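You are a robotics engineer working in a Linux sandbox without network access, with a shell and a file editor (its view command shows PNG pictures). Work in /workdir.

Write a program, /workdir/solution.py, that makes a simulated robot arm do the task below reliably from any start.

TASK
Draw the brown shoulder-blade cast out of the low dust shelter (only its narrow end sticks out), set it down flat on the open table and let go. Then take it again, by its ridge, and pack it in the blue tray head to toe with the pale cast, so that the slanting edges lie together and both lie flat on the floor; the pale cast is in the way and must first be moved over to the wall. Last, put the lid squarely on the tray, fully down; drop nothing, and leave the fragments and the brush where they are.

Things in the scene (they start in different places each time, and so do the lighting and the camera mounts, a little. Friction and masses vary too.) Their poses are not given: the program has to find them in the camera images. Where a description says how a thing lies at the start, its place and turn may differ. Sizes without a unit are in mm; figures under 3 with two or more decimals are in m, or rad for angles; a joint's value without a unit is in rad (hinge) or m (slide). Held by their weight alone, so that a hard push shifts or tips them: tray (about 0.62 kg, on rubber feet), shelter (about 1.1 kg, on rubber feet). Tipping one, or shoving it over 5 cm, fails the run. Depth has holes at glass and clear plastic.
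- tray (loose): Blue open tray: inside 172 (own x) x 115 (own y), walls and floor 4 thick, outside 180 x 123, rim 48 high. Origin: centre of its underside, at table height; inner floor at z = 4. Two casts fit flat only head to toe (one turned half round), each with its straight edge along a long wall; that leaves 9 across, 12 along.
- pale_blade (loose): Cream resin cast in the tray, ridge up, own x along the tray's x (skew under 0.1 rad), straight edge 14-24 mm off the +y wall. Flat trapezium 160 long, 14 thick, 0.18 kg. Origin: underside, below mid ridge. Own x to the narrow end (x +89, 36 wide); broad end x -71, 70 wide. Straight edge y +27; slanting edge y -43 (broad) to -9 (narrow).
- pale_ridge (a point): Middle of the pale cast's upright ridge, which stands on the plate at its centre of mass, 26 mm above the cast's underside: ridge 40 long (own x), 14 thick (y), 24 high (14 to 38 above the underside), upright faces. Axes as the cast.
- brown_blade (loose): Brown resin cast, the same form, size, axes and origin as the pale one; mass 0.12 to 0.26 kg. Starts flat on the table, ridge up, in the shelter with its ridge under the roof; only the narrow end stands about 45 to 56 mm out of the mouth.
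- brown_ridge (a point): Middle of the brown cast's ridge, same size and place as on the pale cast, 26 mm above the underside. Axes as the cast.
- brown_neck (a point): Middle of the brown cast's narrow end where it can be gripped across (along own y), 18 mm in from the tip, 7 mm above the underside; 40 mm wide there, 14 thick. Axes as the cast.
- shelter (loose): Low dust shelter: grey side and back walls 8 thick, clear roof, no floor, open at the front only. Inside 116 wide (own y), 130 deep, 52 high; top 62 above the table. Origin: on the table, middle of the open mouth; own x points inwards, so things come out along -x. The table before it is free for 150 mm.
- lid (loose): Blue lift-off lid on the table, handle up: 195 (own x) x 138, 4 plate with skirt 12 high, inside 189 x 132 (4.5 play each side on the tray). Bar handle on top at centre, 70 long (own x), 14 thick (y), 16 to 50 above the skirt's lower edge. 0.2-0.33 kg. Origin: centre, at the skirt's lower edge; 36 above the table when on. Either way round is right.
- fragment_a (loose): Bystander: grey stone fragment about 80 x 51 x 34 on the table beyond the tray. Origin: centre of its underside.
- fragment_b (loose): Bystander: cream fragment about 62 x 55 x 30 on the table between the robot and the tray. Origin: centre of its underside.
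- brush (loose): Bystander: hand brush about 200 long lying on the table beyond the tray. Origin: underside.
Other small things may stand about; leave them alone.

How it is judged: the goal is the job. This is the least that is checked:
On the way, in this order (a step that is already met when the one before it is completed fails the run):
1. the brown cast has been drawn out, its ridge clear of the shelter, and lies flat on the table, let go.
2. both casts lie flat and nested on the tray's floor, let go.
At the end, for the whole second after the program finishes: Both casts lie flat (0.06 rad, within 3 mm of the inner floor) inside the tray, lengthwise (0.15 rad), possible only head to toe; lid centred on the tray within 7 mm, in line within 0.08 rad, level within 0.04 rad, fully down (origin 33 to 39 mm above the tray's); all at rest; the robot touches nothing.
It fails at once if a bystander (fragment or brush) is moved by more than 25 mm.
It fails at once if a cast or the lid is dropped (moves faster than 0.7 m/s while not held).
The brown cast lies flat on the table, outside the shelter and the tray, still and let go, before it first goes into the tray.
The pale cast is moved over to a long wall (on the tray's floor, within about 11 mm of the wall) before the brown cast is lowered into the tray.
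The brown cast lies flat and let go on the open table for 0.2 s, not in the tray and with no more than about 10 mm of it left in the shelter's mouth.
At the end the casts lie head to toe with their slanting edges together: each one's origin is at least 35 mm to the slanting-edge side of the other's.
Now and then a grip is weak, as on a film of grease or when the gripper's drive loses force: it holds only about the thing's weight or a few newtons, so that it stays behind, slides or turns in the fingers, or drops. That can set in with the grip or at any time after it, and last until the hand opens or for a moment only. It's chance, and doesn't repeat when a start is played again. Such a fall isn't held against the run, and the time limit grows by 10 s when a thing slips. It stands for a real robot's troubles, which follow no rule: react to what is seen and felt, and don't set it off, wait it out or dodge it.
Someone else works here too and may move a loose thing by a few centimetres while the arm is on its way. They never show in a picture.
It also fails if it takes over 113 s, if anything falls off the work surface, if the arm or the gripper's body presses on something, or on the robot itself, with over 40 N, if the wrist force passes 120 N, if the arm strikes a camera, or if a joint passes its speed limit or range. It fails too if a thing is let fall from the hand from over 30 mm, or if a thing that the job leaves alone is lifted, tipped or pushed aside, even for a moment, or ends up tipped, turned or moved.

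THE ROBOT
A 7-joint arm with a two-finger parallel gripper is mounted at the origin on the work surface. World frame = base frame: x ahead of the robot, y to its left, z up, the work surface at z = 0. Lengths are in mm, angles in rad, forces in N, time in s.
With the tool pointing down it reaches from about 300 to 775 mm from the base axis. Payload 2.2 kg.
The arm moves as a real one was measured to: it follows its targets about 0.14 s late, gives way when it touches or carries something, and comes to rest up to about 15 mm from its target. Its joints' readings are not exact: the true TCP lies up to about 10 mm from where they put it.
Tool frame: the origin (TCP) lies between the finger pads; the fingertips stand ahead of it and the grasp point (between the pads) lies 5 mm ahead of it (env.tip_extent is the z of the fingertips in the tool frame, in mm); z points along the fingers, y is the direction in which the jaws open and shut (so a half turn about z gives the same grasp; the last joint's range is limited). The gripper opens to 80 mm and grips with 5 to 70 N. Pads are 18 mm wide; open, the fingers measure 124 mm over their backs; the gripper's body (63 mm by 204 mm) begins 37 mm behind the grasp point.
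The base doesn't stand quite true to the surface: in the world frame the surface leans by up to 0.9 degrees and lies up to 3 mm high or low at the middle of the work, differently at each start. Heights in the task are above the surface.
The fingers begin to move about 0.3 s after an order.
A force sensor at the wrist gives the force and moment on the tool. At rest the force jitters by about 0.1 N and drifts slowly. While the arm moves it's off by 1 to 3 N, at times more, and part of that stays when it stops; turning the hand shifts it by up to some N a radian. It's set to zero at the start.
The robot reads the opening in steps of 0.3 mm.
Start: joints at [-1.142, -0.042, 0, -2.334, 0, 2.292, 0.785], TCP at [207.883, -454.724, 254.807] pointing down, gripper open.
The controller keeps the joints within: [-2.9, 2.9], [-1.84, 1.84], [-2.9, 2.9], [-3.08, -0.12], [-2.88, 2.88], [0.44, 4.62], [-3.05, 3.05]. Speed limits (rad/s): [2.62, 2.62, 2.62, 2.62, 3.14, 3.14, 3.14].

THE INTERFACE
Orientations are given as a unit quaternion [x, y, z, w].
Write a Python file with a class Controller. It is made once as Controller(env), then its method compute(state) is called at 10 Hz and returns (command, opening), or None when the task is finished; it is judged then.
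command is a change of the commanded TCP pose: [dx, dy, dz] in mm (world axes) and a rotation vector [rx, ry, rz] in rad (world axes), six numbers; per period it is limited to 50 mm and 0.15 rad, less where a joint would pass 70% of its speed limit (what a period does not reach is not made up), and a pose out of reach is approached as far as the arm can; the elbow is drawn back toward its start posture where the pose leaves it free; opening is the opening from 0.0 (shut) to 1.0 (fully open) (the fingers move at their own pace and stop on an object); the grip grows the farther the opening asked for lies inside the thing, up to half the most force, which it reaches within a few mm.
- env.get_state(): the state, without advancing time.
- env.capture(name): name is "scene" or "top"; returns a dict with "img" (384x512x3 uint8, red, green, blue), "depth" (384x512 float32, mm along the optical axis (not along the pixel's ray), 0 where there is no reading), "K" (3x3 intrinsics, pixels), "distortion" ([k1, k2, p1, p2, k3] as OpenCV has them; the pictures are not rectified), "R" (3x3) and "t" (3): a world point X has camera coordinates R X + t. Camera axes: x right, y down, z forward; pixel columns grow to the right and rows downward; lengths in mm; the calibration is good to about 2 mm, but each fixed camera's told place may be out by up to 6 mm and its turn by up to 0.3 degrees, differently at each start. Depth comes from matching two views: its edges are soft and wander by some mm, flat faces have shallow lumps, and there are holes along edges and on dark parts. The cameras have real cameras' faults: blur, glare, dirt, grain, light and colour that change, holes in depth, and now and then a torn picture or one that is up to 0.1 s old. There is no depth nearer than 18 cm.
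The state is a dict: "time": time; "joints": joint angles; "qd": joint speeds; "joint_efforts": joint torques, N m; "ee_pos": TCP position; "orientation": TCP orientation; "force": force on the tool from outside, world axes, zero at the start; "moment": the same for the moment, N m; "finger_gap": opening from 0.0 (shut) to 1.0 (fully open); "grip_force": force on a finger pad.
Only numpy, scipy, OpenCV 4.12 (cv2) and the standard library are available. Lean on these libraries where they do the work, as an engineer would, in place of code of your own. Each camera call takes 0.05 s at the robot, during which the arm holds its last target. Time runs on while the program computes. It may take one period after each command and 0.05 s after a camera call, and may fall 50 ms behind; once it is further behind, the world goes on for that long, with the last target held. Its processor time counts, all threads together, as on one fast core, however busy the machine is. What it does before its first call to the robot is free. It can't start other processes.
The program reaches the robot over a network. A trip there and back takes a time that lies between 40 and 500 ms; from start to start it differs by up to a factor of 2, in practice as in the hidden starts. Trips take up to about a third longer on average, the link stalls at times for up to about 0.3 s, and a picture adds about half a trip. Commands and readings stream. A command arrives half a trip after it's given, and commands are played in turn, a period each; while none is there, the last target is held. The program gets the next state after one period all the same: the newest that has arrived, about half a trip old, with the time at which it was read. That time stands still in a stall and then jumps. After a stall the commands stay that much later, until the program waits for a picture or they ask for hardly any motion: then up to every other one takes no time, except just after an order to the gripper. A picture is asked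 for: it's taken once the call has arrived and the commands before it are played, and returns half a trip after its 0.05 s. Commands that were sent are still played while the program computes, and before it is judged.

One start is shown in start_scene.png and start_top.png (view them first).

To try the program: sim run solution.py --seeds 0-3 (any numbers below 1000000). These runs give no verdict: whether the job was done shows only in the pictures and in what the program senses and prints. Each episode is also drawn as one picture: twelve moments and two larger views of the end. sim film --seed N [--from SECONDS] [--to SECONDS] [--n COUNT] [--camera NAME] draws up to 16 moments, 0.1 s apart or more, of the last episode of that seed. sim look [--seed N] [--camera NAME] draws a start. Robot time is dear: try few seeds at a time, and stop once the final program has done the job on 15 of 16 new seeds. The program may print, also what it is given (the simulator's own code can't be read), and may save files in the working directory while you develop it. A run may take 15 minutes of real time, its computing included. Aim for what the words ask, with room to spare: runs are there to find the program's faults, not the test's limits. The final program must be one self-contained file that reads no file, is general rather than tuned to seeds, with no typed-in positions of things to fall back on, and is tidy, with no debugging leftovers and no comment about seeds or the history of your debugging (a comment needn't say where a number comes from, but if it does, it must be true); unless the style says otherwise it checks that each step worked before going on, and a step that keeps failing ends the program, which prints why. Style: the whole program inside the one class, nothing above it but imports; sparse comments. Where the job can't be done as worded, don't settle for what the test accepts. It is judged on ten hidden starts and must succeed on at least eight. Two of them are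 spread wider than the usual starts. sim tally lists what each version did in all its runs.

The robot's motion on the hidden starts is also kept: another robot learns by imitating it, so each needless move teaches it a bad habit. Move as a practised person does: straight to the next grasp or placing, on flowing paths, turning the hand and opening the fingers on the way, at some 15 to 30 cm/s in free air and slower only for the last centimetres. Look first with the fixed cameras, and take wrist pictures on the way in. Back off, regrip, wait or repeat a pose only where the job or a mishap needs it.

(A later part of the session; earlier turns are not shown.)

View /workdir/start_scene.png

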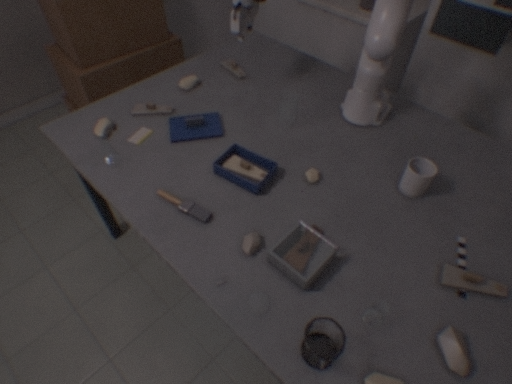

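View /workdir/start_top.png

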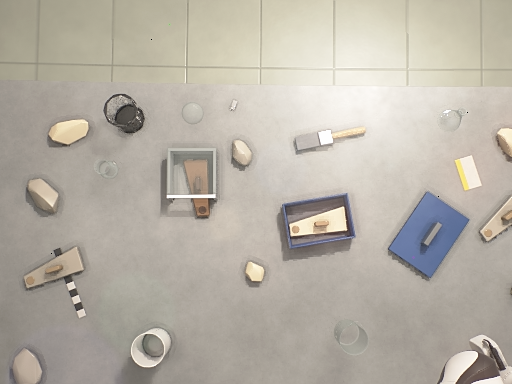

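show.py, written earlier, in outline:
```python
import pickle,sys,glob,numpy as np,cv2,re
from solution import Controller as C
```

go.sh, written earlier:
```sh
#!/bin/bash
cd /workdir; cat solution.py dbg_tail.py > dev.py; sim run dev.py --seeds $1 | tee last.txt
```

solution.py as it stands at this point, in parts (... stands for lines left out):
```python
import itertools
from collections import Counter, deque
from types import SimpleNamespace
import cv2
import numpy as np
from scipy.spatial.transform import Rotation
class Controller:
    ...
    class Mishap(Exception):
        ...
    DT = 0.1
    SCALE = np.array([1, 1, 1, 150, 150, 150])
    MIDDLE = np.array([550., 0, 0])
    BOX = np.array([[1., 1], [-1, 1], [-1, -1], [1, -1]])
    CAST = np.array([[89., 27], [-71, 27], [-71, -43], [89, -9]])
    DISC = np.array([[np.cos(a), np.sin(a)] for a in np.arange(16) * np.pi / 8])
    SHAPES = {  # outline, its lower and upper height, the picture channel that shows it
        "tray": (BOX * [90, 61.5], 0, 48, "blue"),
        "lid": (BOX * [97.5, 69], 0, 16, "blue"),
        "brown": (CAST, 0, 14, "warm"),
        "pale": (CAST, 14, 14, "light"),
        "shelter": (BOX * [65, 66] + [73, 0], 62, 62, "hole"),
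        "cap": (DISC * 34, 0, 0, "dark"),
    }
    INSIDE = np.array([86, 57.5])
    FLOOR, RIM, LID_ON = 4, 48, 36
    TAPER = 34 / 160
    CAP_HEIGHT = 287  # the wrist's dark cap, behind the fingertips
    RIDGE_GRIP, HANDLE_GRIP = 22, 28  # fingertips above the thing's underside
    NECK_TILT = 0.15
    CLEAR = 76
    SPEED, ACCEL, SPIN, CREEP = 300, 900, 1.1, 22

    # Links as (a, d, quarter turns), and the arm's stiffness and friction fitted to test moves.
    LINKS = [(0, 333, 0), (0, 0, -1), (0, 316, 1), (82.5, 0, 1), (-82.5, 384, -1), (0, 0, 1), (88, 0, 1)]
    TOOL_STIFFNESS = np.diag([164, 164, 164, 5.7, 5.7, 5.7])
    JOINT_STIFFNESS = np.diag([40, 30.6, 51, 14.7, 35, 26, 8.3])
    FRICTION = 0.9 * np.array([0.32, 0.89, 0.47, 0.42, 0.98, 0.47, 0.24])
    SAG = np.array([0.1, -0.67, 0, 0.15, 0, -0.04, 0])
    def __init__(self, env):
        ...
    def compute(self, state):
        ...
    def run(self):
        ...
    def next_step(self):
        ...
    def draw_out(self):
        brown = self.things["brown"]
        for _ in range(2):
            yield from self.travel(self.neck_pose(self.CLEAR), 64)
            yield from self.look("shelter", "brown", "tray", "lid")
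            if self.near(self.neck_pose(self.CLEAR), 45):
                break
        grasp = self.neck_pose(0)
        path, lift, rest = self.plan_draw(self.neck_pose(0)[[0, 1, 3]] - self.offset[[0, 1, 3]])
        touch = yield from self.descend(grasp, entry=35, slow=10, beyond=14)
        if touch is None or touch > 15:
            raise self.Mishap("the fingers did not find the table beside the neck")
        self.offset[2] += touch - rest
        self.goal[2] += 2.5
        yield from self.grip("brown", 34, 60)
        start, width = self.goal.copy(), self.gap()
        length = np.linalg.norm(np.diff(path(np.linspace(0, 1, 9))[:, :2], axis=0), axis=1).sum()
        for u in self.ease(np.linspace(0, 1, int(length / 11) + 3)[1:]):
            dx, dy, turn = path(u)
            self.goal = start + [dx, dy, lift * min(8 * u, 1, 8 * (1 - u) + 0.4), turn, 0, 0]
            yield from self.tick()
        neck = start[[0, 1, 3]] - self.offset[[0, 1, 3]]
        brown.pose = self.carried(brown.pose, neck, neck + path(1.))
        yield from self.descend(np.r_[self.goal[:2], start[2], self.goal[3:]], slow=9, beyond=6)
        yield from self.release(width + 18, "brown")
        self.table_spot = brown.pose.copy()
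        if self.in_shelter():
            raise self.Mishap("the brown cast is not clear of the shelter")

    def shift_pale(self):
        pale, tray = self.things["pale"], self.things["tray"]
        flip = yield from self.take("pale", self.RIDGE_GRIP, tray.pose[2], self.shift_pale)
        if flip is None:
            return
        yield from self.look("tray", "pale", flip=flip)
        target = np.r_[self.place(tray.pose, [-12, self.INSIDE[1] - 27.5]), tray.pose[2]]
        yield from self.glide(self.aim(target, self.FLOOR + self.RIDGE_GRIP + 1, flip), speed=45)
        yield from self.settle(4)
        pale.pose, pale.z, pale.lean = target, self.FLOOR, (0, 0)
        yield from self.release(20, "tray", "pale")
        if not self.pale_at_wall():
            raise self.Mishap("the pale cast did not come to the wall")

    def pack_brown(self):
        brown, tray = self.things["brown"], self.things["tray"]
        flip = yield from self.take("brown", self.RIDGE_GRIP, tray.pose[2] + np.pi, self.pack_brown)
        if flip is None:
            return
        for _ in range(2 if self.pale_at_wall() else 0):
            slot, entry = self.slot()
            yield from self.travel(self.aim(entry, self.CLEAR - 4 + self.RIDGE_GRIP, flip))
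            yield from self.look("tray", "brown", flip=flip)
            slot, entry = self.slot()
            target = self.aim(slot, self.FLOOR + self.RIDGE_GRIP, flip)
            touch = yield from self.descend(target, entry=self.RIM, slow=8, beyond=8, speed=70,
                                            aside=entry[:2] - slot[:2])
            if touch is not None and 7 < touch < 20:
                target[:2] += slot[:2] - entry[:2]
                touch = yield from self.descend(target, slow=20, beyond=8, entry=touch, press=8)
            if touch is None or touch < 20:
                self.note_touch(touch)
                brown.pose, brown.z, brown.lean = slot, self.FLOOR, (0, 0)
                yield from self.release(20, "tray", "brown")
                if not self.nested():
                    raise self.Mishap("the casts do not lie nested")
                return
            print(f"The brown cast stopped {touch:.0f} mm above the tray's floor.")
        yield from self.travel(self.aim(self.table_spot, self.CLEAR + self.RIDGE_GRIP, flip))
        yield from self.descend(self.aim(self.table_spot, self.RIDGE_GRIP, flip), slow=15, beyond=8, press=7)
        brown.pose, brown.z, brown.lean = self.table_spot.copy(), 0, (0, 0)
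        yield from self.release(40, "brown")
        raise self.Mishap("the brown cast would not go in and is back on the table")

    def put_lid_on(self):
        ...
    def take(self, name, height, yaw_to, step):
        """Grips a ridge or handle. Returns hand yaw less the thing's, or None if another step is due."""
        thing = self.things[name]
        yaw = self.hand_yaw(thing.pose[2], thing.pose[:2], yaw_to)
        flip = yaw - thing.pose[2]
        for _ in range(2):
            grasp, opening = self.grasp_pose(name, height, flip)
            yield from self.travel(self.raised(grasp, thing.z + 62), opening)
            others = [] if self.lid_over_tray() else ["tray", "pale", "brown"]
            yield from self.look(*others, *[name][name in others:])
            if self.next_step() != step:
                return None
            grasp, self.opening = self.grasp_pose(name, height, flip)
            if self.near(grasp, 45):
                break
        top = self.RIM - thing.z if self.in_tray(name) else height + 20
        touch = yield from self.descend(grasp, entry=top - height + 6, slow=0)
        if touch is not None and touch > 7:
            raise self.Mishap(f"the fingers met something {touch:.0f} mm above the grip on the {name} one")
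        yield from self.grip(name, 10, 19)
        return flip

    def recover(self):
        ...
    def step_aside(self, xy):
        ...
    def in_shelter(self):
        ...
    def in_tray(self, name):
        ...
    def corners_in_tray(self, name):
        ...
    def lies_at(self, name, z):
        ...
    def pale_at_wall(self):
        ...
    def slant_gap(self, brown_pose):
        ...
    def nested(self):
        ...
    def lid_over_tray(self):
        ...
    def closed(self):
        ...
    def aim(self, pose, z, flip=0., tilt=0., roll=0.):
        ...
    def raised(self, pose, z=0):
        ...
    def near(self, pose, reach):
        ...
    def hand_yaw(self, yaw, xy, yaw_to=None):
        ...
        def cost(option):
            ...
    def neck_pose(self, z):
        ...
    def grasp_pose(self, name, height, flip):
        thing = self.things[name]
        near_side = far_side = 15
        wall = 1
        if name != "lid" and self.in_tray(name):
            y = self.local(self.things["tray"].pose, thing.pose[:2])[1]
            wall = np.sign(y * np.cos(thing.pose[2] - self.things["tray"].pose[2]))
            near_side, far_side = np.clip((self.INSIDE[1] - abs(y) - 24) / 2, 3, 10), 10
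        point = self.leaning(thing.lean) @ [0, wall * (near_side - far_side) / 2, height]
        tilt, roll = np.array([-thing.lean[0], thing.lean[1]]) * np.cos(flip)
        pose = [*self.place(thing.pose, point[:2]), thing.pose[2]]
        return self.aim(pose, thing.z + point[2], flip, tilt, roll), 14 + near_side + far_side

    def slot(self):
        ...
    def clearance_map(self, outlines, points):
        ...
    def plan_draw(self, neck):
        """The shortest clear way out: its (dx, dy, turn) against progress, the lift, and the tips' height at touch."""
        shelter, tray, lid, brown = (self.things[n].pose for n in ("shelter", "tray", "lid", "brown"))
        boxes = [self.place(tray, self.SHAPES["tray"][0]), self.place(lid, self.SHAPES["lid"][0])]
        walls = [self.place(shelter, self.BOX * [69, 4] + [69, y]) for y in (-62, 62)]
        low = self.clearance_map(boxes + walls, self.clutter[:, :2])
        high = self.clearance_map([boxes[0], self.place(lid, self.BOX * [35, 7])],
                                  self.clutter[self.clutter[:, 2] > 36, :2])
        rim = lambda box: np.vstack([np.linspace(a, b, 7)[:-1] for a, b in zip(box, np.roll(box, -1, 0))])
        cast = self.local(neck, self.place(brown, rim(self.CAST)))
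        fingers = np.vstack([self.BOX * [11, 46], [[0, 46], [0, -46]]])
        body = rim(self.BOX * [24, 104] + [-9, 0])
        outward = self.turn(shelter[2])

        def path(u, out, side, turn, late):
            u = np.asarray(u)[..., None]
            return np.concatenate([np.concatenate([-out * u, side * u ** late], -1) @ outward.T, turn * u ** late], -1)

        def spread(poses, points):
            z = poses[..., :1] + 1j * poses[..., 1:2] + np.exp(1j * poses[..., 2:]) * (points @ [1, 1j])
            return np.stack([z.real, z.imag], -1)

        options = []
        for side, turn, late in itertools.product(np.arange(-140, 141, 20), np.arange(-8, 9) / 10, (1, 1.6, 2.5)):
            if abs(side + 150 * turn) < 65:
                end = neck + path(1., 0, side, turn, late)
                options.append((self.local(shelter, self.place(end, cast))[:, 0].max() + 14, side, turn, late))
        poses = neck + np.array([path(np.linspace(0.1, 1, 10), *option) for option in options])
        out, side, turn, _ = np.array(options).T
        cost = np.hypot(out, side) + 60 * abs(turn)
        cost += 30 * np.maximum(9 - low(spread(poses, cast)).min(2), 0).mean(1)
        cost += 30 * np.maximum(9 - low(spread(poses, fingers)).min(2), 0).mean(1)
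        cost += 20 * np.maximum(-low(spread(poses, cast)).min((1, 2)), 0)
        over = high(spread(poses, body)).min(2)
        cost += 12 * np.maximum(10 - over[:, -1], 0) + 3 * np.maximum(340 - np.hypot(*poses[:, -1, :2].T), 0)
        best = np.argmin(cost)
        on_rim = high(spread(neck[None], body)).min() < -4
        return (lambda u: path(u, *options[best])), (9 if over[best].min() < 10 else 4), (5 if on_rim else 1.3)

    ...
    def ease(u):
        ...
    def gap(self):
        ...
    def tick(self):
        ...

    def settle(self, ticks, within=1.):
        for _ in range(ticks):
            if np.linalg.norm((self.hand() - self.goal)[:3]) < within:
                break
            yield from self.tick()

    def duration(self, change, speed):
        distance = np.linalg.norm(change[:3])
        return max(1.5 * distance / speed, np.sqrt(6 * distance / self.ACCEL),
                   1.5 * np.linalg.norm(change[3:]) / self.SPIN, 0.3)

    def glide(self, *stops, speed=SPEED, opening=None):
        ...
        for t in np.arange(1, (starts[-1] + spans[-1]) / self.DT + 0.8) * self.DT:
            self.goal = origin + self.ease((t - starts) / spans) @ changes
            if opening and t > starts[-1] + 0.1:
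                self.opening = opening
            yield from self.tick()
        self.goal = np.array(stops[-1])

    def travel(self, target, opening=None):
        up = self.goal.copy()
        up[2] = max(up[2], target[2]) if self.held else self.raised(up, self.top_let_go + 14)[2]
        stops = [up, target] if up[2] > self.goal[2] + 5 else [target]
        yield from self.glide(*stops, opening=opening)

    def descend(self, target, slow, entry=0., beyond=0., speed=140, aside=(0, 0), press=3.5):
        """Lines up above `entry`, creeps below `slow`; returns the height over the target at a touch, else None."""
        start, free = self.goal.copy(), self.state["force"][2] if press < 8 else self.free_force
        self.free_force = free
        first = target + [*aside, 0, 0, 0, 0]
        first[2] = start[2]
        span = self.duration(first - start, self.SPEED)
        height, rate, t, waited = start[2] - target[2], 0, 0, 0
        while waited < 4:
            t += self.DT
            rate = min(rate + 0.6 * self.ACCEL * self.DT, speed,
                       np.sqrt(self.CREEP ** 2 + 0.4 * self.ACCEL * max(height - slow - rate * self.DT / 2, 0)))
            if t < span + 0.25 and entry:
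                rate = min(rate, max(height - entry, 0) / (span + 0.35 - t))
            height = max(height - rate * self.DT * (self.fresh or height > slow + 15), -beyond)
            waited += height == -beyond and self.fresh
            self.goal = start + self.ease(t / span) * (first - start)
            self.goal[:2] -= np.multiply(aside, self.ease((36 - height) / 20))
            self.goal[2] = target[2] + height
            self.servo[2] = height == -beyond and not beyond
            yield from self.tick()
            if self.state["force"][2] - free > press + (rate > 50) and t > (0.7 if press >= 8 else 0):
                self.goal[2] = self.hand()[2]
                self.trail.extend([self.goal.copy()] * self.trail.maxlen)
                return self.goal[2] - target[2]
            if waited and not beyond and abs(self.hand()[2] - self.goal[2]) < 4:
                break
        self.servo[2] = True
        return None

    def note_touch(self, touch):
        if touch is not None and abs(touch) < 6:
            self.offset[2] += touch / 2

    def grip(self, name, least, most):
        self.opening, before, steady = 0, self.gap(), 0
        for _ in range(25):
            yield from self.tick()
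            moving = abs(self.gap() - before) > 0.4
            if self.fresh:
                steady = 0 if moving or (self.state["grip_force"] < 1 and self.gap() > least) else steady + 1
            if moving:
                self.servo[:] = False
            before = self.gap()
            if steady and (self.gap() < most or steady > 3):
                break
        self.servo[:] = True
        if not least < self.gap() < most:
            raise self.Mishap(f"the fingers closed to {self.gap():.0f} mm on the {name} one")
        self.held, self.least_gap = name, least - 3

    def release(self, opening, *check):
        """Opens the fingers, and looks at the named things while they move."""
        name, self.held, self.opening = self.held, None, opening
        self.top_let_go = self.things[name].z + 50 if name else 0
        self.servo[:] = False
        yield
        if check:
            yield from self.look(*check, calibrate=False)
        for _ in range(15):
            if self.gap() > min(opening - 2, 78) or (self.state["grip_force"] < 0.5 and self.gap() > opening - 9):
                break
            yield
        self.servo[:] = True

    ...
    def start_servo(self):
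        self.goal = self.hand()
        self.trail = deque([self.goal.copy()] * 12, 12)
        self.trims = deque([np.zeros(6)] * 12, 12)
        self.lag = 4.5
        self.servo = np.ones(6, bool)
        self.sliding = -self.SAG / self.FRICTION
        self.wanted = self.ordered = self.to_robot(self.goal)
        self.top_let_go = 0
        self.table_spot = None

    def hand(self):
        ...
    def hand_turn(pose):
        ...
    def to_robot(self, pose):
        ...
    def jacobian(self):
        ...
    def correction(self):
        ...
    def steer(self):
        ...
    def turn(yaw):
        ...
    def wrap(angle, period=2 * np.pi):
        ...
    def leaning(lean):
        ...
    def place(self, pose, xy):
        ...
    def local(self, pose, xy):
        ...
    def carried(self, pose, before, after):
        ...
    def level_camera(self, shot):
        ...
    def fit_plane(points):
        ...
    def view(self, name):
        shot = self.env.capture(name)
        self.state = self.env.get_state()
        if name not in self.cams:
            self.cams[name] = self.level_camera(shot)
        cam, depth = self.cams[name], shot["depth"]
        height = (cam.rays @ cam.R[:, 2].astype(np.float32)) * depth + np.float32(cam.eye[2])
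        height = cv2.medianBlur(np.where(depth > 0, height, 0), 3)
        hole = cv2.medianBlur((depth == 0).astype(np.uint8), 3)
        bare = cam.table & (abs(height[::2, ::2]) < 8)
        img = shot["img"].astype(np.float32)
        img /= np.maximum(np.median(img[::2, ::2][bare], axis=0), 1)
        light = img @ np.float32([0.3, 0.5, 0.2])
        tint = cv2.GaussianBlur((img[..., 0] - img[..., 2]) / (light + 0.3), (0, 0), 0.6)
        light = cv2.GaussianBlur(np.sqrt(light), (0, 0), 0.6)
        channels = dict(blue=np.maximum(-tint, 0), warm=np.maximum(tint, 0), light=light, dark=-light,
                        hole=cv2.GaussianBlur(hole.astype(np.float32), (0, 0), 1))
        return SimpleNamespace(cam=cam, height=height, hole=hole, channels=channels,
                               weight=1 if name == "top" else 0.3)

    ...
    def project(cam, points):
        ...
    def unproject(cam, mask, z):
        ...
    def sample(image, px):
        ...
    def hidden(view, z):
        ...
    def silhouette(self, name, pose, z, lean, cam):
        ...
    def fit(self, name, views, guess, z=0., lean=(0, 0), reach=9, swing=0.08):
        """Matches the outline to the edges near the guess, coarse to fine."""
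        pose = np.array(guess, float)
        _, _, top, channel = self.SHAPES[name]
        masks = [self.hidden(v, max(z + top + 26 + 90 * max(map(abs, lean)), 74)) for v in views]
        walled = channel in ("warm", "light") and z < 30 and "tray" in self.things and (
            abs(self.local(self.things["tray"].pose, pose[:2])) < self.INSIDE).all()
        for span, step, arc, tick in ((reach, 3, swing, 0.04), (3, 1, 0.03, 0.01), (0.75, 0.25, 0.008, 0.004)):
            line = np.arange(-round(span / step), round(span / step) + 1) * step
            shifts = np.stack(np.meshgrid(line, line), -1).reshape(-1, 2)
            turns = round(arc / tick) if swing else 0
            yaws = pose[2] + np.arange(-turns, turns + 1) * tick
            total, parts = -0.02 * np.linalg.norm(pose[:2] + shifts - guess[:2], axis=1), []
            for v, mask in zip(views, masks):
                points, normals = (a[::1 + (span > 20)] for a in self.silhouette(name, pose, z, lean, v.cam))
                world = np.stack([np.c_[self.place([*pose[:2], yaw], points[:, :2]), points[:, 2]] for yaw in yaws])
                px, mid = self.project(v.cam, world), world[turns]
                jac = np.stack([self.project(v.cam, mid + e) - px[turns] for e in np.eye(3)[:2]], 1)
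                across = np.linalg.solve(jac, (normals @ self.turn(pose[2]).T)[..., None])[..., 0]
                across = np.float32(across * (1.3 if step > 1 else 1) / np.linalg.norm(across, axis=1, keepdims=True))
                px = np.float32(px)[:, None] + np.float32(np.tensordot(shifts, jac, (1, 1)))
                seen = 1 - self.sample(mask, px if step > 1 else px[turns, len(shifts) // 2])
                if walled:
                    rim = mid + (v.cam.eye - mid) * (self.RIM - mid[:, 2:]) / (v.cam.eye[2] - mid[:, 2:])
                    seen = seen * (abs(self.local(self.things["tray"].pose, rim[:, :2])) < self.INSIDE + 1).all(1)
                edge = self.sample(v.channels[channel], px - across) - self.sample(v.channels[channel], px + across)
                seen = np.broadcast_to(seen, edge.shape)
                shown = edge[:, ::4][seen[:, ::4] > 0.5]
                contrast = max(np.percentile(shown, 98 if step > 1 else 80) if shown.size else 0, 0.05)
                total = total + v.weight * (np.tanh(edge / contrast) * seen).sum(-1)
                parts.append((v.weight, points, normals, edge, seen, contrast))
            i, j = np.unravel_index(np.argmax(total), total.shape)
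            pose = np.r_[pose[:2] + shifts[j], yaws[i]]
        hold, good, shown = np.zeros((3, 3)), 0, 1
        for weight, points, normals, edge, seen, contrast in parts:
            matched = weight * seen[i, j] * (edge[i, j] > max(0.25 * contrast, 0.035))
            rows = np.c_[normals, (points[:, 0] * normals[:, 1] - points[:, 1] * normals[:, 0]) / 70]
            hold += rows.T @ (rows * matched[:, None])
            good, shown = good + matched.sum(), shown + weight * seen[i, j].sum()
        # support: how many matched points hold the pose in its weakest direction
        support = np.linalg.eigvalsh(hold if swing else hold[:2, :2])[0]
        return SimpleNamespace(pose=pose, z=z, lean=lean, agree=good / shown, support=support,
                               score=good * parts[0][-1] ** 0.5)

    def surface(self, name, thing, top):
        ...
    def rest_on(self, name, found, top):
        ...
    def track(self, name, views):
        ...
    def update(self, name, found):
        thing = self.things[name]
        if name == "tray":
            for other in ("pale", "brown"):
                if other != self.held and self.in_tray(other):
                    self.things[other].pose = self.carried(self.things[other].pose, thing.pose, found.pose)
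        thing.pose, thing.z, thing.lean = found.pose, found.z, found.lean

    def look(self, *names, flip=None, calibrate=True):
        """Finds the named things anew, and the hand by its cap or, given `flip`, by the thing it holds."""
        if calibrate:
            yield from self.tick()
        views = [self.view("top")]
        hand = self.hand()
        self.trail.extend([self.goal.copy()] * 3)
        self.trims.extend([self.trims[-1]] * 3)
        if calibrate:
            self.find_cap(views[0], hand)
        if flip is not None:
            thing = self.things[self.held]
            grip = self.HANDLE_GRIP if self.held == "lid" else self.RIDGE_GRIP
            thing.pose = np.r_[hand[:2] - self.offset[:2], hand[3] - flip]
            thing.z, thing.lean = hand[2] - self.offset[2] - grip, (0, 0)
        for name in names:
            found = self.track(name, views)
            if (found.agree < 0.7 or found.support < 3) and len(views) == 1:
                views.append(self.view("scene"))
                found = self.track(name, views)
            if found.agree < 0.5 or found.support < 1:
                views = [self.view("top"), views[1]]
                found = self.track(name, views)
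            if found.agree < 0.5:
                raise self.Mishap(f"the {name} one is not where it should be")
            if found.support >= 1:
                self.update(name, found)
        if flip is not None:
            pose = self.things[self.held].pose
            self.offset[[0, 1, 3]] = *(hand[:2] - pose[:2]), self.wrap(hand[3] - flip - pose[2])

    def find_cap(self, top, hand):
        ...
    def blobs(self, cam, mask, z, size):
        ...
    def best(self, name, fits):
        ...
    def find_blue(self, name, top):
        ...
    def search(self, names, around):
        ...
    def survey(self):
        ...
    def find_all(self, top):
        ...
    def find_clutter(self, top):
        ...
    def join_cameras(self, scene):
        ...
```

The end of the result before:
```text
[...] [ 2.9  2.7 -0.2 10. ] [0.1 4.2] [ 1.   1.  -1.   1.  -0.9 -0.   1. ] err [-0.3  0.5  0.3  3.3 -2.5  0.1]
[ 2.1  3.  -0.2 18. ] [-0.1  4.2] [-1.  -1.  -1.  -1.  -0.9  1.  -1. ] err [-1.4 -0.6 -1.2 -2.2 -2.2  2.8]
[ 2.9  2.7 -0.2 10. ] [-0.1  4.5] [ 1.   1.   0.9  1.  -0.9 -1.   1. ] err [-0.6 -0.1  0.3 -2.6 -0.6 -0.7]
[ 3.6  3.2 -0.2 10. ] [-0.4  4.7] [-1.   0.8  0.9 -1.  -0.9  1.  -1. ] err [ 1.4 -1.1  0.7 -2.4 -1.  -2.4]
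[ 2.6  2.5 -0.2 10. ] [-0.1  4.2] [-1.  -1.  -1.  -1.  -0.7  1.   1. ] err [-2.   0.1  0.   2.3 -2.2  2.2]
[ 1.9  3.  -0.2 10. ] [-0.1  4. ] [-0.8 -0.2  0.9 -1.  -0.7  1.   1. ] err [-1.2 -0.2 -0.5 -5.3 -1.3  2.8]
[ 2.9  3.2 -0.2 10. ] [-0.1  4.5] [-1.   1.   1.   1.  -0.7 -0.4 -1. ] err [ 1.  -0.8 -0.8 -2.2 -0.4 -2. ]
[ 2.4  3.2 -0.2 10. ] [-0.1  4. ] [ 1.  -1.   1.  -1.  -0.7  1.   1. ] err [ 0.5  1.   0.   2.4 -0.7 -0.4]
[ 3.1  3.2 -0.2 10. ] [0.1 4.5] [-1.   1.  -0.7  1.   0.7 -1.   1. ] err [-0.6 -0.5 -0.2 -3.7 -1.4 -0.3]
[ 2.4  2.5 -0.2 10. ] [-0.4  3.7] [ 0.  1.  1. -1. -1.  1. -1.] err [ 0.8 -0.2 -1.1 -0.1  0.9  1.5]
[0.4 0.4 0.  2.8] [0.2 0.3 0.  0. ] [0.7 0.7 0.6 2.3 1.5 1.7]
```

```bash
cd /workdir; cat > one.py <<'E'
from show import *
log,shots,msgs,cams=load(sys.argv[1]); t=float(sys.argv[2]); V=C.__new__(C); V.cams=cams
n,c,st,items=min(shots,key=lambda s:abs(s[2]['time']-t))
class E:
    capture=lambda s,n:c
    get_state=lambda s:st
V.env=E(); v=V.view(n); ims=[]
nm,p,z,lean=[i for i in items if i[0]==sys.argv[3]][-1]
for im in (c['img'][...,::-1],cv2.cvtColor(np.uint8(np.clip(abs(v.channels[V.SHAPES[nm][3]])*150,0,255)),8),cv2.applyColorMap(np.uint8(np.clip(v.height*2.5+20,0,255)),20)):
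    s=6; im=cv2.resize(im,None,fx=s,fy=s,interpolation=0); pts,_=V.silhouette(nm,p,z,lean,v.cam)
    for q in V.project(v.cam,np.c_[V.place(p,pts[:,:2]),pts[:,2]]): cv2.circle(im,tuple(((q+.5)*s-.5).round().astype(int)),1,(0,0,255),-1)
    u=V.project(v.cam,np.r_[p[:2],z])*s; ims.append(cv2.getRectSubPix(im,(560,500),(float(u[0]),float(u[1]))))
cv2.imwrite('pics/a.png',np.hstack(ims))
E
python3 one.py 0 17.3 pale
```

View /workdir/pics/a.png

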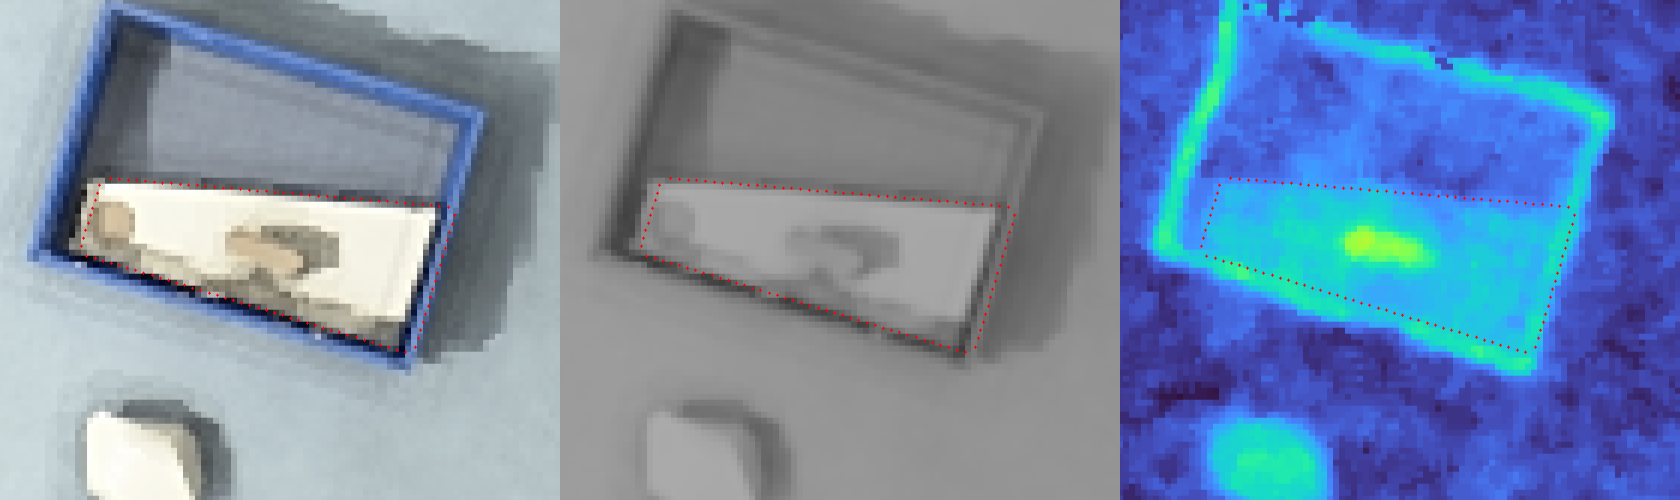

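```bash
cd /workdir; python3 - <<'E'
s=open('solution.py').read()
def R(a,b,n=1):
    global s
    assert s.count(a)>=1,a
    s=s.replace(a,b)
R('"pale": (CAST, 14, 14, "light")','"pale": (CAST, 14, 14, "cream")')
R('channel in ("warm", "light")','channel in ("warm", "cream")')
R('''warm=np.maximum(tint, 0), light=light, dark=-light,
                        hole=''','''warm=np.maximum(tint, 0), dark=-light,
                        cream=light + 0.5 * tint.clip(-0.5, 0.3), hole=''')
R("(3, 1, 0.03, 0.01), (0.75","(5, 1, 0.03, 0.01), (0.75")
R("SPEED, ACCEL, SPIN, CREEP = 300, 900, 1.1, 22","SPEED, ACCEL, CREEP = 280, 750, 22")
R("    CLEAR = 76\n","    CLEAR = 76  # height at which the hand, or what it carries, passes over everything\n")
# profile
a=s.index("    def duration(self"); b=s.index("    def travel(self")
s=s[:a]+'''    def leg(self, change, speed=SPEED, accel=ACCEL):
        """The time a move takes, and its progress against time: soft ramps with a cruise between."""
        distance = max(np.linalg.norm(change[:3]), 260 * np.linalg.norm(change[3:]), 4)
        ramp = min(np.sqrt(1.5 * distance / accel), 1.5 * speed / accel)
        cruise = max(distance / speed, ramp)

        def run_up(t):
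            u = np.clip(t / ramp, 0, 1)
            return ramp * u ** 3 * (1 - u / 2) + max(t - ramp, 0)
        return cruise + ramp, lambda t: (run_up(t) - run_up(t - cruise)) / cruise

    def times(self, span):
        return np.arange(1, span / self.DT + 0.5) * self.DT

    def glide(self, *stops, speed=SPEED, accel=ACCEL, opening=None):
        """Moves through the stops; each leg begins before the one ahead of it has ended."""
        origin = self.goal.copy()
        changes = np.diff([origin, *stops], axis=0)
        spans, legs = zip(*(self.leg(change, speed, accel) for change in changes))
        starts = np.r_[0, np.cumsum(spans[:-1] - 0.52 * np.minimum(spans[:-1], spans[1:]))]
        for t in self.times(starts[-1] + spans[-1]):
            self.goal = origin + [leg(t - start) for leg, start in zip(legs, starts)] @ changes
            if opening and t > starts[-1] + 0.1:
                self.opening = opening
            yield from self.tick()
        self.goal = np.array(stops[-1])

'''+s[b:]
a=s.index("    def travel(self"); b=s.index("    def note_touch")
s=s[:a]+'''    def travel(self, target, opening=None):
        up = np.r_[self.goal[:2], target[2] + 10 * (not self.near(target, 80)), self.goal[3:]]
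        yield from self.glide(*[up][:int(up[2] > self.goal[2] + 15)], target, opening=opening)

    def descend(self, target, slow=0., entry=0., beyond=0., speed=140, aside=(0, 0), press=3.5, free=None):
        """Lines up above `entry`, creeps below `slow`; returns the height over the target at a touch, else None."""
        start = self.goal.copy()
        free = self.state["force"][2] if free is None else free
        change = (target - start) * [1, 1, 0, 1, 1, 1] + [*aside, 0, 0, 0, 0]
        span, progress = self.leg(change, accel=350)
        height, rate, t, waited, touch = start[2] - target[2], 0, 0, 0, None
        while touch is None and waited <= (self.lag if beyond > 3 else 0):
            t += self.DT
            rate = min(rate + 0.7 * self.ACCEL * self.DT, speed,
                       np.sqrt(self.CREEP ** 2 + 0.6 * self.ACCEL * max(height - slow - rate * self.DT / 2, 0)))
            if entry and t < span:
                rate = min(rate, max(height - entry, 0) / (span + self.DT - t))
            height = max(height - rate * self.DT * (self.fresh or rate > 2 * self.CREEP), -beyond)
            waited += height == -beyond and t >= span
            self.goal = start + progress(t) * change
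            self.goal[:2] -= np.multiply(aside, self.ease((38 - height) / 20))
            self.goal[2] = target[2] + height
            self.servo[2] = False
            yield from self.tick()
            if self.state["force"][2] - free > press + (rate > 50):
                self.goal[2] = self.hand()[2]
                touch = self.goal[2] - target[2]
                for goal in self.trail:
                    goal[2] = self.goal[2]
        self.servo[2] = True
        return touch

'''+s[b:]
R('''        for u in self.ease(np.linspace(0, 1, int(length / 11) + 3)[1:]):
            dx, dy, turn = path(u)
            self.goal = start + [dx, dy, lift * min(8 * u, 1, 8 * (1 - u) + 0.4), turn, 0, 0]
            yield from self.tick()
''','''        span, progress = self.leg(np.array([length, 0, 0]), 150 if lift < 8 else 110, 500)
        for t in self.times(span):
            dx, dy, turn = path(progress(t - 0.1 * (1 - t / span)))
            self.goal = start + [dx, dy, lift * self.ease(t / 0.2), turn, 0, 0]
            yield from self.tick()
''')
R("start[2], self.goal[3:]], slow=9, beyond=6)","start[2], self.goal[3:]], beyond=2)")
R("(9 if over[best].min() < 10 else 4)","(10 if over[best].min() < 10 else 5)")
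R('''        high = self.clearance_map([boxes[0], self.place(lid, self.BOX * [35, 7])],
                                  self.clutter[self.clutter[:, 2] > 36, :2])
''','''        high = self.clearance_map([boxes[0]], self.clutter[self.clutter[:, 2] > 36, :2])
        tall = self.clearance_map([], self.clutter[self.clutter[:, 2] > 52, :2])
''')
R('''        best = np.argmin(cost)
''','''        cost += 10 * np.maximum(30 - tall(spread(poses, body)).min((1, 2)), 0)
        best = np.argmin(cost)
''')
R('''            touch = yield from self.descend(target, entry=self.RIM, slow=8, beyond=8, speed=70,
                                            aside=entry[:2] - slot[:2])
            if touch is not None and 7 < touch < 20:
                target[:2] += slot[:2] - entry[:2]
                touch = yield from self.descend(target, slow=20, beyond=8, entry=touch, press=8)
''','''            aside, free = entry[:2] - slot[:2], self.state["force"][2]
            touch = yield from self.descend(target, slow=8, entry=self.RIM + 6, beyond=8, speed=70, aside=aside)
            if touch is not None and 7 < touch < 20:  # on the pale cast's edge: slide off towards the wall
                target[:2] -= aside
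                yield from self.glide(np.r_[target[:2], self.goal[2:] + [1, 0, 0, 0]])
                yield from self.settle(5)
                touch = yield from self.descend(target, slow=20, beyond=8, press=5, free=free)
''')
R("self.CLEAR - 4 + self.RIDGE_GRIP","self.CLEAR + self.RIDGE_GRIP")
R("entry=top - height + 6, slow=0)","entry=top - height + 10)")
R('''        if touch is not None and touch > 7:
            raise self.Mishap(f"the fingers met something {touch:.0f} mm above the grip on the {name} one")
        yield from self.grip(name, 10, 19)
''','''        if touch is None or touch < 7:
            yield from self.grip(name, 10, 19)
        if self.hand()[2] - grasp[2] > 7:
            raise self.Mishap(f"the fingers met something on the way down to the {name} one")
''')
R('''            if moving:
                self.servo[:] = False
            before = self.gap()
            if steady and (self.gap() < most or steady > 3):
                break
''','''            if self.state["grip_force"] > 5:
                self.servo[:] = False
            before = self.gap()
            if steady > 3 or (self.gap() < most and (steady or self.state["grip_force"] > 25)):
                break
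''')
R("speed=45)\n        yield from self.settle(4)","accel=200)\n        yield from self.settle(6)")
R('''        self.top_let_go = self.things[name].z + 50 if name else 0
''','')
R("name, self.held, self.opening = self.held, None, opening","self.held, self.opening = None, opening")
R("        self.top_let_go = 0\n","")
R('''        if calibrate:
            yield from self.tick()
        views''','''        moving = np.linalg.norm((self.trail[-1] - self.trail[-4]) * self.SCALE) > 3
        for _ in range((1 if flip is None else 3) if moving and calibrate else 0):
            yield from self.tick()
        views''')
R('''        self.trail.extend([self.goal.copy()] * 3)
''','''        self.trail.extend(self.goal.copy() for _ in range(3))
''')
R("deque([self.goal.copy()] * 12, 12)","deque([self.goal.copy() for _ in range(12)], 12)")
R('''        thing = self.things[name]
        if name == "tray":''','''        """Takes over a new pose, unless it only repeats one that was seen better."""
        thing = self.things[name]
        same = np.hypot(*(found.pose - thing.pose)[:2]) < 3.5 and abs(self.wrap(found.pose[2] - thing.pose[2])) < 0.04
        if same and name in ("tray", "shelter") and found.support < 0.7 * thing.support:
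            return
        if name == "tray":''')
R("thing.pose, thing.z, thing.lean = found.pose, found.z, found.lean","thing.pose, thing.z, thing.lean, thing.support = found.pose, found.z, found.lean, found.support")
R('''            if (found.agree < 0.7 or found.support < 3) and len(views) == 1:''','''            unmoved = np.linalg.norm((found.pose - self.things[name].pose) * [1, 1, 70]) < 3 and name != self.held
            if (found.agree < 0.7 or found.support < (0.5 if unmoved else 3)) and len(views) == 1:''')
R("if found.agree < 0.5 or found.support < 1:\n                views = [self.view(\"top\"), views[1]]","if found.agree < 0.5:\n                views = [self.view(\"top\"), views[1]]")
R("if found.support >= 1:","if found.support >= 2:")
open('solution.py','w').write(s)
E
./go.sh 2-4; for k in 3 4; do python3 show.py s$k m; done
```

```text
seed 2: ran (37.17 s, 1.04 s of it while the program computed)
  peaks (forces smoothed over 0.04 s; joint_speed as a share of its limit): {'wrist_N': 13.97, 'joint_speed': 0.32}; upsets: ['lid was moved 19 mm at 25.7 s']
  printed:
    Done: the casts are nested and the lid is on.
    /workdir/data/r1799215047700635156.pkl
seed 3: ran (40.61 s, 0.88 s of it while the program computed)
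  peaks (forces smoothed over 0.04 s; joint_speed as a share of its limit): {'wrist_N': 10.66, 'joint_speed': 0.53}; upsets: ['lid was moved 25 mm at 28.3 s']
  printed:
    Done: the casts are nested and the lid is on.
    /workdir/data/r1799215047775464820.pkl
seed 4: ran (37.04 s, 0.56 s of it while the program computed)
  peaks (forces smoothed over 0.04 s; joint_speed as a share of its limit): {'wrist_N': 15.04, 'joint_speed': 0.23}
  printed:
    Done: the casts are nested and the lid is on.
    /workdir/data/r1799215047725886954.pkl
seed 2 drawn, picture: /workdir/pics/film_38_2.png
seed 3 drawn, picture: /workdir/pics/film_38_3.png
seed 4 drawn, picture: /workdir/pics/film_38_4.png
3 run
3.3 cap [ 0.17  2.29 -1.02  0.  ] -> [ 2.67  9.04 -1.02  0.  ] dz 7.7 err [ 0.25  1.75 -1.59 -0.   -0.    0.  ]
3.3     shelter 1 d [0.25 0.   0.  ] ag 0.99 sup 11.4 z 0.0   
3.3     brown 1 d [-0.75 -0.75  0.02] ag 0.96 sup 10.7 z 0.0   
3.3     tray 1 d [0. 0. 0.] ag 0.99 sup 60.0 z 0.0   
3.3     lid 1 d [0. 0. 0.] ag 0.99 sup 68.0 z 0.0  surf 0.2 [-0.  0.] 
3.3 plan [-124.91   17.01    0.  ] (5, 1.3)
5.1 descend 0.6 err [ 0.24 -1.22  0.6   0.01 -0.   -0.01] F [-6.35  2.75 12.27]
6.0 grip brown 39.7 34.8 err [ 1.98 -1.04  0.28 -0.    0.   -0.  ] F [-0.33 -0.34 -0.82]
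7.6 descend None err [ 0.57  0.03  5.09 -0.   -0.01  0.  ] F [-0.96 -0.53 -1.72]
8.1     brown 1 d [0.   3.5  0.02] ag 0.99 sup 15.9 z 0.0  surf 1.8 [-0.03  0.01] 
11.1 cap [ 2.67  9.04 -1.72  0.  ] -> [ 0.17  9.04 -1.72  0.  ] dz 11.9 err [-1.02  0.95 -1.84  0.01  0.   -0.  ]
11.1     tray 1 d [-0.5   0.25  0.  ] ag 0.98 sup 9.0 z 0.0   
11.1     pale 1 d [-2.25  1.   -0.04] ag 0.87 sup 0.0 z 4.0   [-6.51 16.88 -0.07]
11.6     pale 2 d [-1.5  13.75  0.05] ag 0.96 sup 0.2 z 4.0   [ 6.19 15.5   0.03]
11.6     brown 2 d [0.25 0.5  0.  ] ag 0.99 sup 26.2 z 0.0  surf 0.3 [0.01 0.1 ] 
12.5 descend None err [-3.17 -0.01 12.45 -0.    0.   -0.  ] F [ 0.49 -0.24 -0.71]
13.3 grip pale 13.8 35.0 err [ 1.46 -0.14 -0.95 -0.   -0.    0.  ] F [-0.34 -0.5  -0.9 ]
13.7 cap [ 0.17  9.04 -1.72  0.  ] -> [-0.33  9.54 -1.72  0.  ] dz 10.1 err [ 1.45 -0.27 -0.93  0.    0.    0.  ]
13.7     tray 1 d [-0.75  0.25  0.  ] ag 0.98 sup 19.7 z 0.0   
13.7     pale 1 d [-1.75 -1.75  0.01] ag 0.91 sup 0.2 z 3.1   [-10.15  14.31  -0.02]
14.1     pale 2 d [-0.25  3.25  0.06] ag 0.96 sup 0.2 z 3.1   [-5.23 12.57  0.03]
14.1   held offset [-0.33  9.54 -1.72  0.  ]
15.9     tray 1 d [-0.5  0.   0. ] ag 0.99 sup 27.8 z 0.0   
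15.9     pale 1 d [-0.25 -0.75  0.02] ag 0.92 sup 0.0 z 4.0   [-12.74  30.29   0.02]
16.3     pale 2 d [3.   1.5  0.07] ag 0.96 sup 0.2 z 4.0   [-10.65  26.93   0.07]
19.1 cap [-0.33  9.54 -1.72  0.  ] -> [ 2.42 10.79 -1.72  0.  ] dz 8.1 err [ 0.49 -1.62 -0.19 -0.01  0.    0.  ]
19.1     tray 1 d [-0.75  0.    0.  ] ag 0.99 sup 60.0 z 0.0   
19.1     pale 1 d [-1.25  2.25  0.  ] ag 0.99 sup 18.8 z 4.0  surf 3.9 [0.02 0.06] [-9.69 31.14  0.  ]
19.1     brown 1 d [-1.    0.5  -0.02] ag 0.97 sup 0.9 z 0.0  surf 0.7 [0. 0.] 
19.9 descend None err [-3.32  3.24 17.95  0.01 -0.    0.  ] F [-1.98 -0.47 -0.19]
20.8 grip brown 13.8 35.0 err [ 1.06 -1.48  0.58  0.01 -0.   -0.01] F [-0.53 -0.21  0.85]
24.1 cap [ 2.42 10.79 -1.72  0.  ] -> [-0.33 10.04 -1.72  0.  ] dz 9.7 err [-2.31 -0.94 -3.45 -0.    0.    0.  ]
24.1     tray 1 d [ 0.5  0.  -0. ] ag 0.80 sup 7.3 z 0.0   
24.1     brown 1 d [-5.25  1.    0.  ] ag 0.95 sup 0.4 z 72.5   [ 10.04 -18.74   0.  ]
24.5     brown 2 d [-4.75  1.   -0.04] ag 0.94 sup 3.5 z 72.5   [ 10.02 -19.24  -0.04]
24.5   held offset [ 4.42  9.04 -1.72  0.04]
26.1 descend 2.6 err [-0.33  0.1   2.61 -0.    0.    0.  ] F [-3.57  0.64  1.32]
26.6     tray 1 d [1.5  1.   0.01] ag 0.95 sup 14.9 z 0.0   
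26.6     brown 1 d [1.25 0.75 0.02] ag 0.96 sup 3.5 z 4.0   [  9.69 -28.79   0.02]
29.7 cap [ 4.42  9.04 -0.41  0.04] -> [-2.33  6.29 -0.41  0.  ] dz 10.9 err [-0.68 -0.41 -0.82  0.01  0.01  0.  ]
29.7     tray 1 d [ 0.5  -0.25  0.  ] ag 0.99 sup 60.0 z 0.0   
29.7     pale 1 d [-0.5  0.5  0. ] ag 0.99 sup 18.8 z 4.0  surf 2.6 [0.04 0.  ] [-9.17 31.61  0.  ]
29.7     brown 1 d [ 0.75 -1.5  -0.02] ag 0.99 sup 26.2 z 4.0  surf 3.5 [-0.04 -0.01] [  8.15 -29.46   0.  ]
29.7     lid 1 d [-12.75  22.5    0.  ] ag 0.98 sup 11.3 z 0.0   
31.0 descend None err [-2.16 -2.4  15.89  0.   -0.   -0.  ] F [-0.4   0.24 -0.16]
31.9 grip lid 13.8 35.0 err [ 1.19  0.63  0.57 -0.    0.   -0.  ] F [-1.   -0.68  0.83]
35.2 cap [-2.33  6.29 -0.41  0.  ] -> [-1.08  9.29 -0.41  0.  ] dz 6.6 err [-0.47 -0.38 -2.56 -0.    0.    0.  ]
35.2     lid 1 d [-4.25 -2.   -0.  ] ag 0.99 sup 22.0 z 71.4  surf 71.8 [-0.01  0.04] [39.93  6.23 -0.01]
35.2     tray 1 d [-1.5   1.    0.01] ag 0.93 sup 2.5 z 0.0   
35.2   held offset [ 3.17 11.29 -0.41  0.  ]
37.2 descend 0.5 err [-1.58  1.01  0.45  0.    0.    0.  ] F [-1.73  0.18  1.72]
39.2 cap [ 3.17 11.29 -0.41  0.  ] -> [-1.33  9.79 -0.41  0.  ] dz 7.2 err [ 3.13 -1.15  7.67  0.   -0.   -0.  ]
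39.2     lid 1 d [ 1.25 -1.25  0.  ] ag 0.98 sup 3.7 z 36.0  surf 32.6 [0. 0.] [-1.31 -1.19  0.  ]
3.3 cap [0.38 0.06 0.72 0.  ] -> [11.13  2.81  0.72  0.  ] dz 7.2 err [ 0.2   2.19 -1.64 -0.01  0.    0.01]
3.3     shelter 1 d [-0.25 -0.25  0.  ] ag 0.99 sup 14.8 z 0.0   
3.3     brown 1 d [-0.5  -0.5  -0.01] ag 0.92 sup 14.5 z 0.0  surf -0.1 [0. 0.] 
3.3     tray 1 d [ 0.    0.25 -0.  ] ag 0.99 sup 60.0 z 0.0   
3.3     lid 1 d [0.25 0.   0.  ] ag 0.99 sup 68.0 z 0.0  surf -1.7 [-0.01  0.  ] 
3.3 plan [-125.92   16.68    0.  ] (5, 1.3)
4.8 descend 6.5 err [-1.62 -0.88  6.52  0.   -0.   -0.  ] F [-3.83  1.37  8.81]
5.7 grip brown 38.9 34.7 err [-0.38 -1.61  0.25 -0.   -0.   -0.  ] F [ 0.84 -0.16 -0.31]
7.2 descend None err [ 2.6  -1.46  5.16 -0.   -0.01  0.  ] F [-0.08 -0.14 -1.5 ]
7.8     brown 1 d [4.   2.5  0.04] ag 0.99 sup 16.3 z 0.0  surf 2.7 [-0.06 -0.07] 
10.7 cap [11.13  2.81  5.94  0.  ] -> [4.38 3.06 5.94 0.  ] dz 10.1 err [-0.77  0.31  2.   -0.01  0.01  0.  ]
10.7     tray 1 d [ 0.25 -0.25  0.  ] ag 0.99 sup 24.1 z 0.0   
10.7     pale 1 d [ 2.5  -1.25  0.04] ag 0.95 sup 0.8 z 4.0   [-9.68 13.63  0.1 ]
11.1     pale 2 d [ 0.  -0.5  0. ] ag 0.96 sup 12.4 z 4.0   [-9.6  16.24  0.06]
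11.1     brown 2 d [ 0.75  1.   -0.01] ag 0.91 sup 28.0 z 0.0  surf 0.3 [-0.03 -0.1 ] 
12.0 descend None err [-1.17  0.82 15.6  -0.    0.    0.  ] F [1.52 0.07 0.41]
12.8 grip pale 13.8 34.9 err [ 1.14  0.12  0.36  0.   -0.01 -0.  ] F [ 1.8   0.38 -0.34]
13.2 cap [4.38 3.06 5.94 0.  ] -> [3.88 4.06 5.94 0.  ] dz 9.6 err [ 1.7   0.1   0.46  0.   -0.   -0.  ]
13.2     tray 1 d [ 0.25 -0.5   0.01] ag 0.99 sup 26.0 z 0.0   
13.2     pale 1 d [-2.5   1.25  0.  ] ag 0.97 sup 5.0 z 4.5  surf 5.1 [0. 0.] [-9.29 15.93  0.07]
13.2   held offset [ 6.38  2.81  5.94 -0.  ]
15.0     tray 1 d [ 0.   -0.5   0.01] ag 0.99 sup 23.6 z 0.0   
15.0     pale 1 d [ 2.5   0.75 -0.02] ag 0.97 sup 6.5 z 4.0  surf 6.2 [0. 0.] [-10.63  27.78  -0.02]
17.8 cap [ 6.38  2.81  5.94 -0.  ] -> [7.88 6.56 5.94 0.  ] dz 12.1 err [-0.96  0.66 -0.06  0.01 -0.   -0.  ]
17.8     tray 1 d [-0.25 -0.25  0.  ] ag 0.99 sup 60.0 z 0.0   
17.8     pale 1 d [0.5  0.   0.01] ag 0.99 sup 26.2 z 4.0  surf 2.7 [0.03 0.06] [-10.5   27.29  -0.01]
17.8     brown 1 d [-1.   -1.25  0.01] ag 0.97 sup 0.9 z 0.0  surf -0.1 [0. 0.] 
18.7 descend None err [-2.51  1.9  16.29  0.   -0.    0.  ] F [ 0.84 -0.02 -0.56]
19.6 grip brown 13.8 34.9 err [ 1.76 -0.58 -1.33 -0.01  0.01  0.01] F [ 1.28 -0.05 -0.87]
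22.5 cap [7.88 6.56 5.94 0.  ] -> [3.88 4.31 5.94 0.  ] dz 10.1 err [-0.65 -0.31 -2.31 -0.    0.01  0.  ]
22.5     tray 1 d [0.75 0.25 0.  ] ag 0.98 sup 8.3 z 0.0   
22.5     brown 1 d [-5.25 -2.75 -0.02] ag 0.90 sup 3.1 z 73.7   [  7.73 -23.04  -0.03]
22.5   held offset [9.12 7.06 5.94 0.02]
24.3 descend -0.4 err [-1.51  0.69 -0.39 -0.   -0.    0.01] F [-1.19  0.77  1.63]
24.8     tray 1 d [ 1.25 -0.25  0.01] ag 0.98 sup 11.9 z 0.0   
24.8     brown 1 d [-2.  0.  0.] ag 0.97 sup 1.0 z 4.0   [  8.49 -26.73   0.  ]
27.3 cap [9.12 7.06 5.75 0.02] -> [2.12 6.06 5.75 0.  ] dz 7.5 err [ 0.55 -0.45 -0.84 -0.    0.    0.01]
27.3     tray 1 d [1.25 0.   0.  ] ag 0.99 sup 60.0 z 0.0   
27.3     pale 1 d [-1.25  0.    0.  ] ag 0.99 sup 26.2 z 4.0  surf 5.2 [0.01 0.02] [-10.82  28.5   -0.01]
27.3     brown 1 d [-1.75  0.25 -0.02] ag 0.86 sup 25.7 z 4.0  surf 3.0 [-0.01  0.06] [  8.8  -26.91  -0.02]
27.3     lid 1 d [0.   0.25 0.  ] ag 0.99 sup 17.8 z 0.0  surf -1.0 [-0.04 -0.01] 
28.1 descend None err [ 0.51  0.39 20.19  0.01 -0.    0.  ] F [1.77 1.34 0.14]
29.0 grip lid 13.8 35.0 err [ 1.62 -1.29 -1.35 -0.   -0.   -0.  ] F [ 1.01  0.59 -0.41]
31.4 cap [2.12 6.06 5.75 0.  ] -> [2.12 7.56 5.75 0.  ] dz 7.0 err [ 0.59 -1.31 -1.04  0.01 -0.    0.  ]
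31.4     lid 1 d [-2.75  0.   -0.01] ag 0.98 sup 22.4 z 73.0  surf 72.2 [-0.01 -0.02] [41.73  1.38 -0.  ]
31.4     tray 1 d [-0.75  0.    0.01] ag 0.98 sup 3.0 z 0.0   
31.4   held offset [4.88 7.56 5.75 0.01]
33.6 descend -1.2 err [-0.9   0.92 -1.22  0.   -0.   -0.  ] F [-0.12  0.68  2.15]
35.6 cap [4.88 7.56 5.75 0.01] -> [2.88 5.06 5.75 0.  ] dz 5.4 err [ 2.34  2.21  8.05  0.    0.01 -0.01]
35.6     lid 1 d [-0.25  3.25  0.01] ag 0.99 sup 22.8 z 36.0  surf 35.7 [-0.    0.01] [3.08 1.07 0.01]
```

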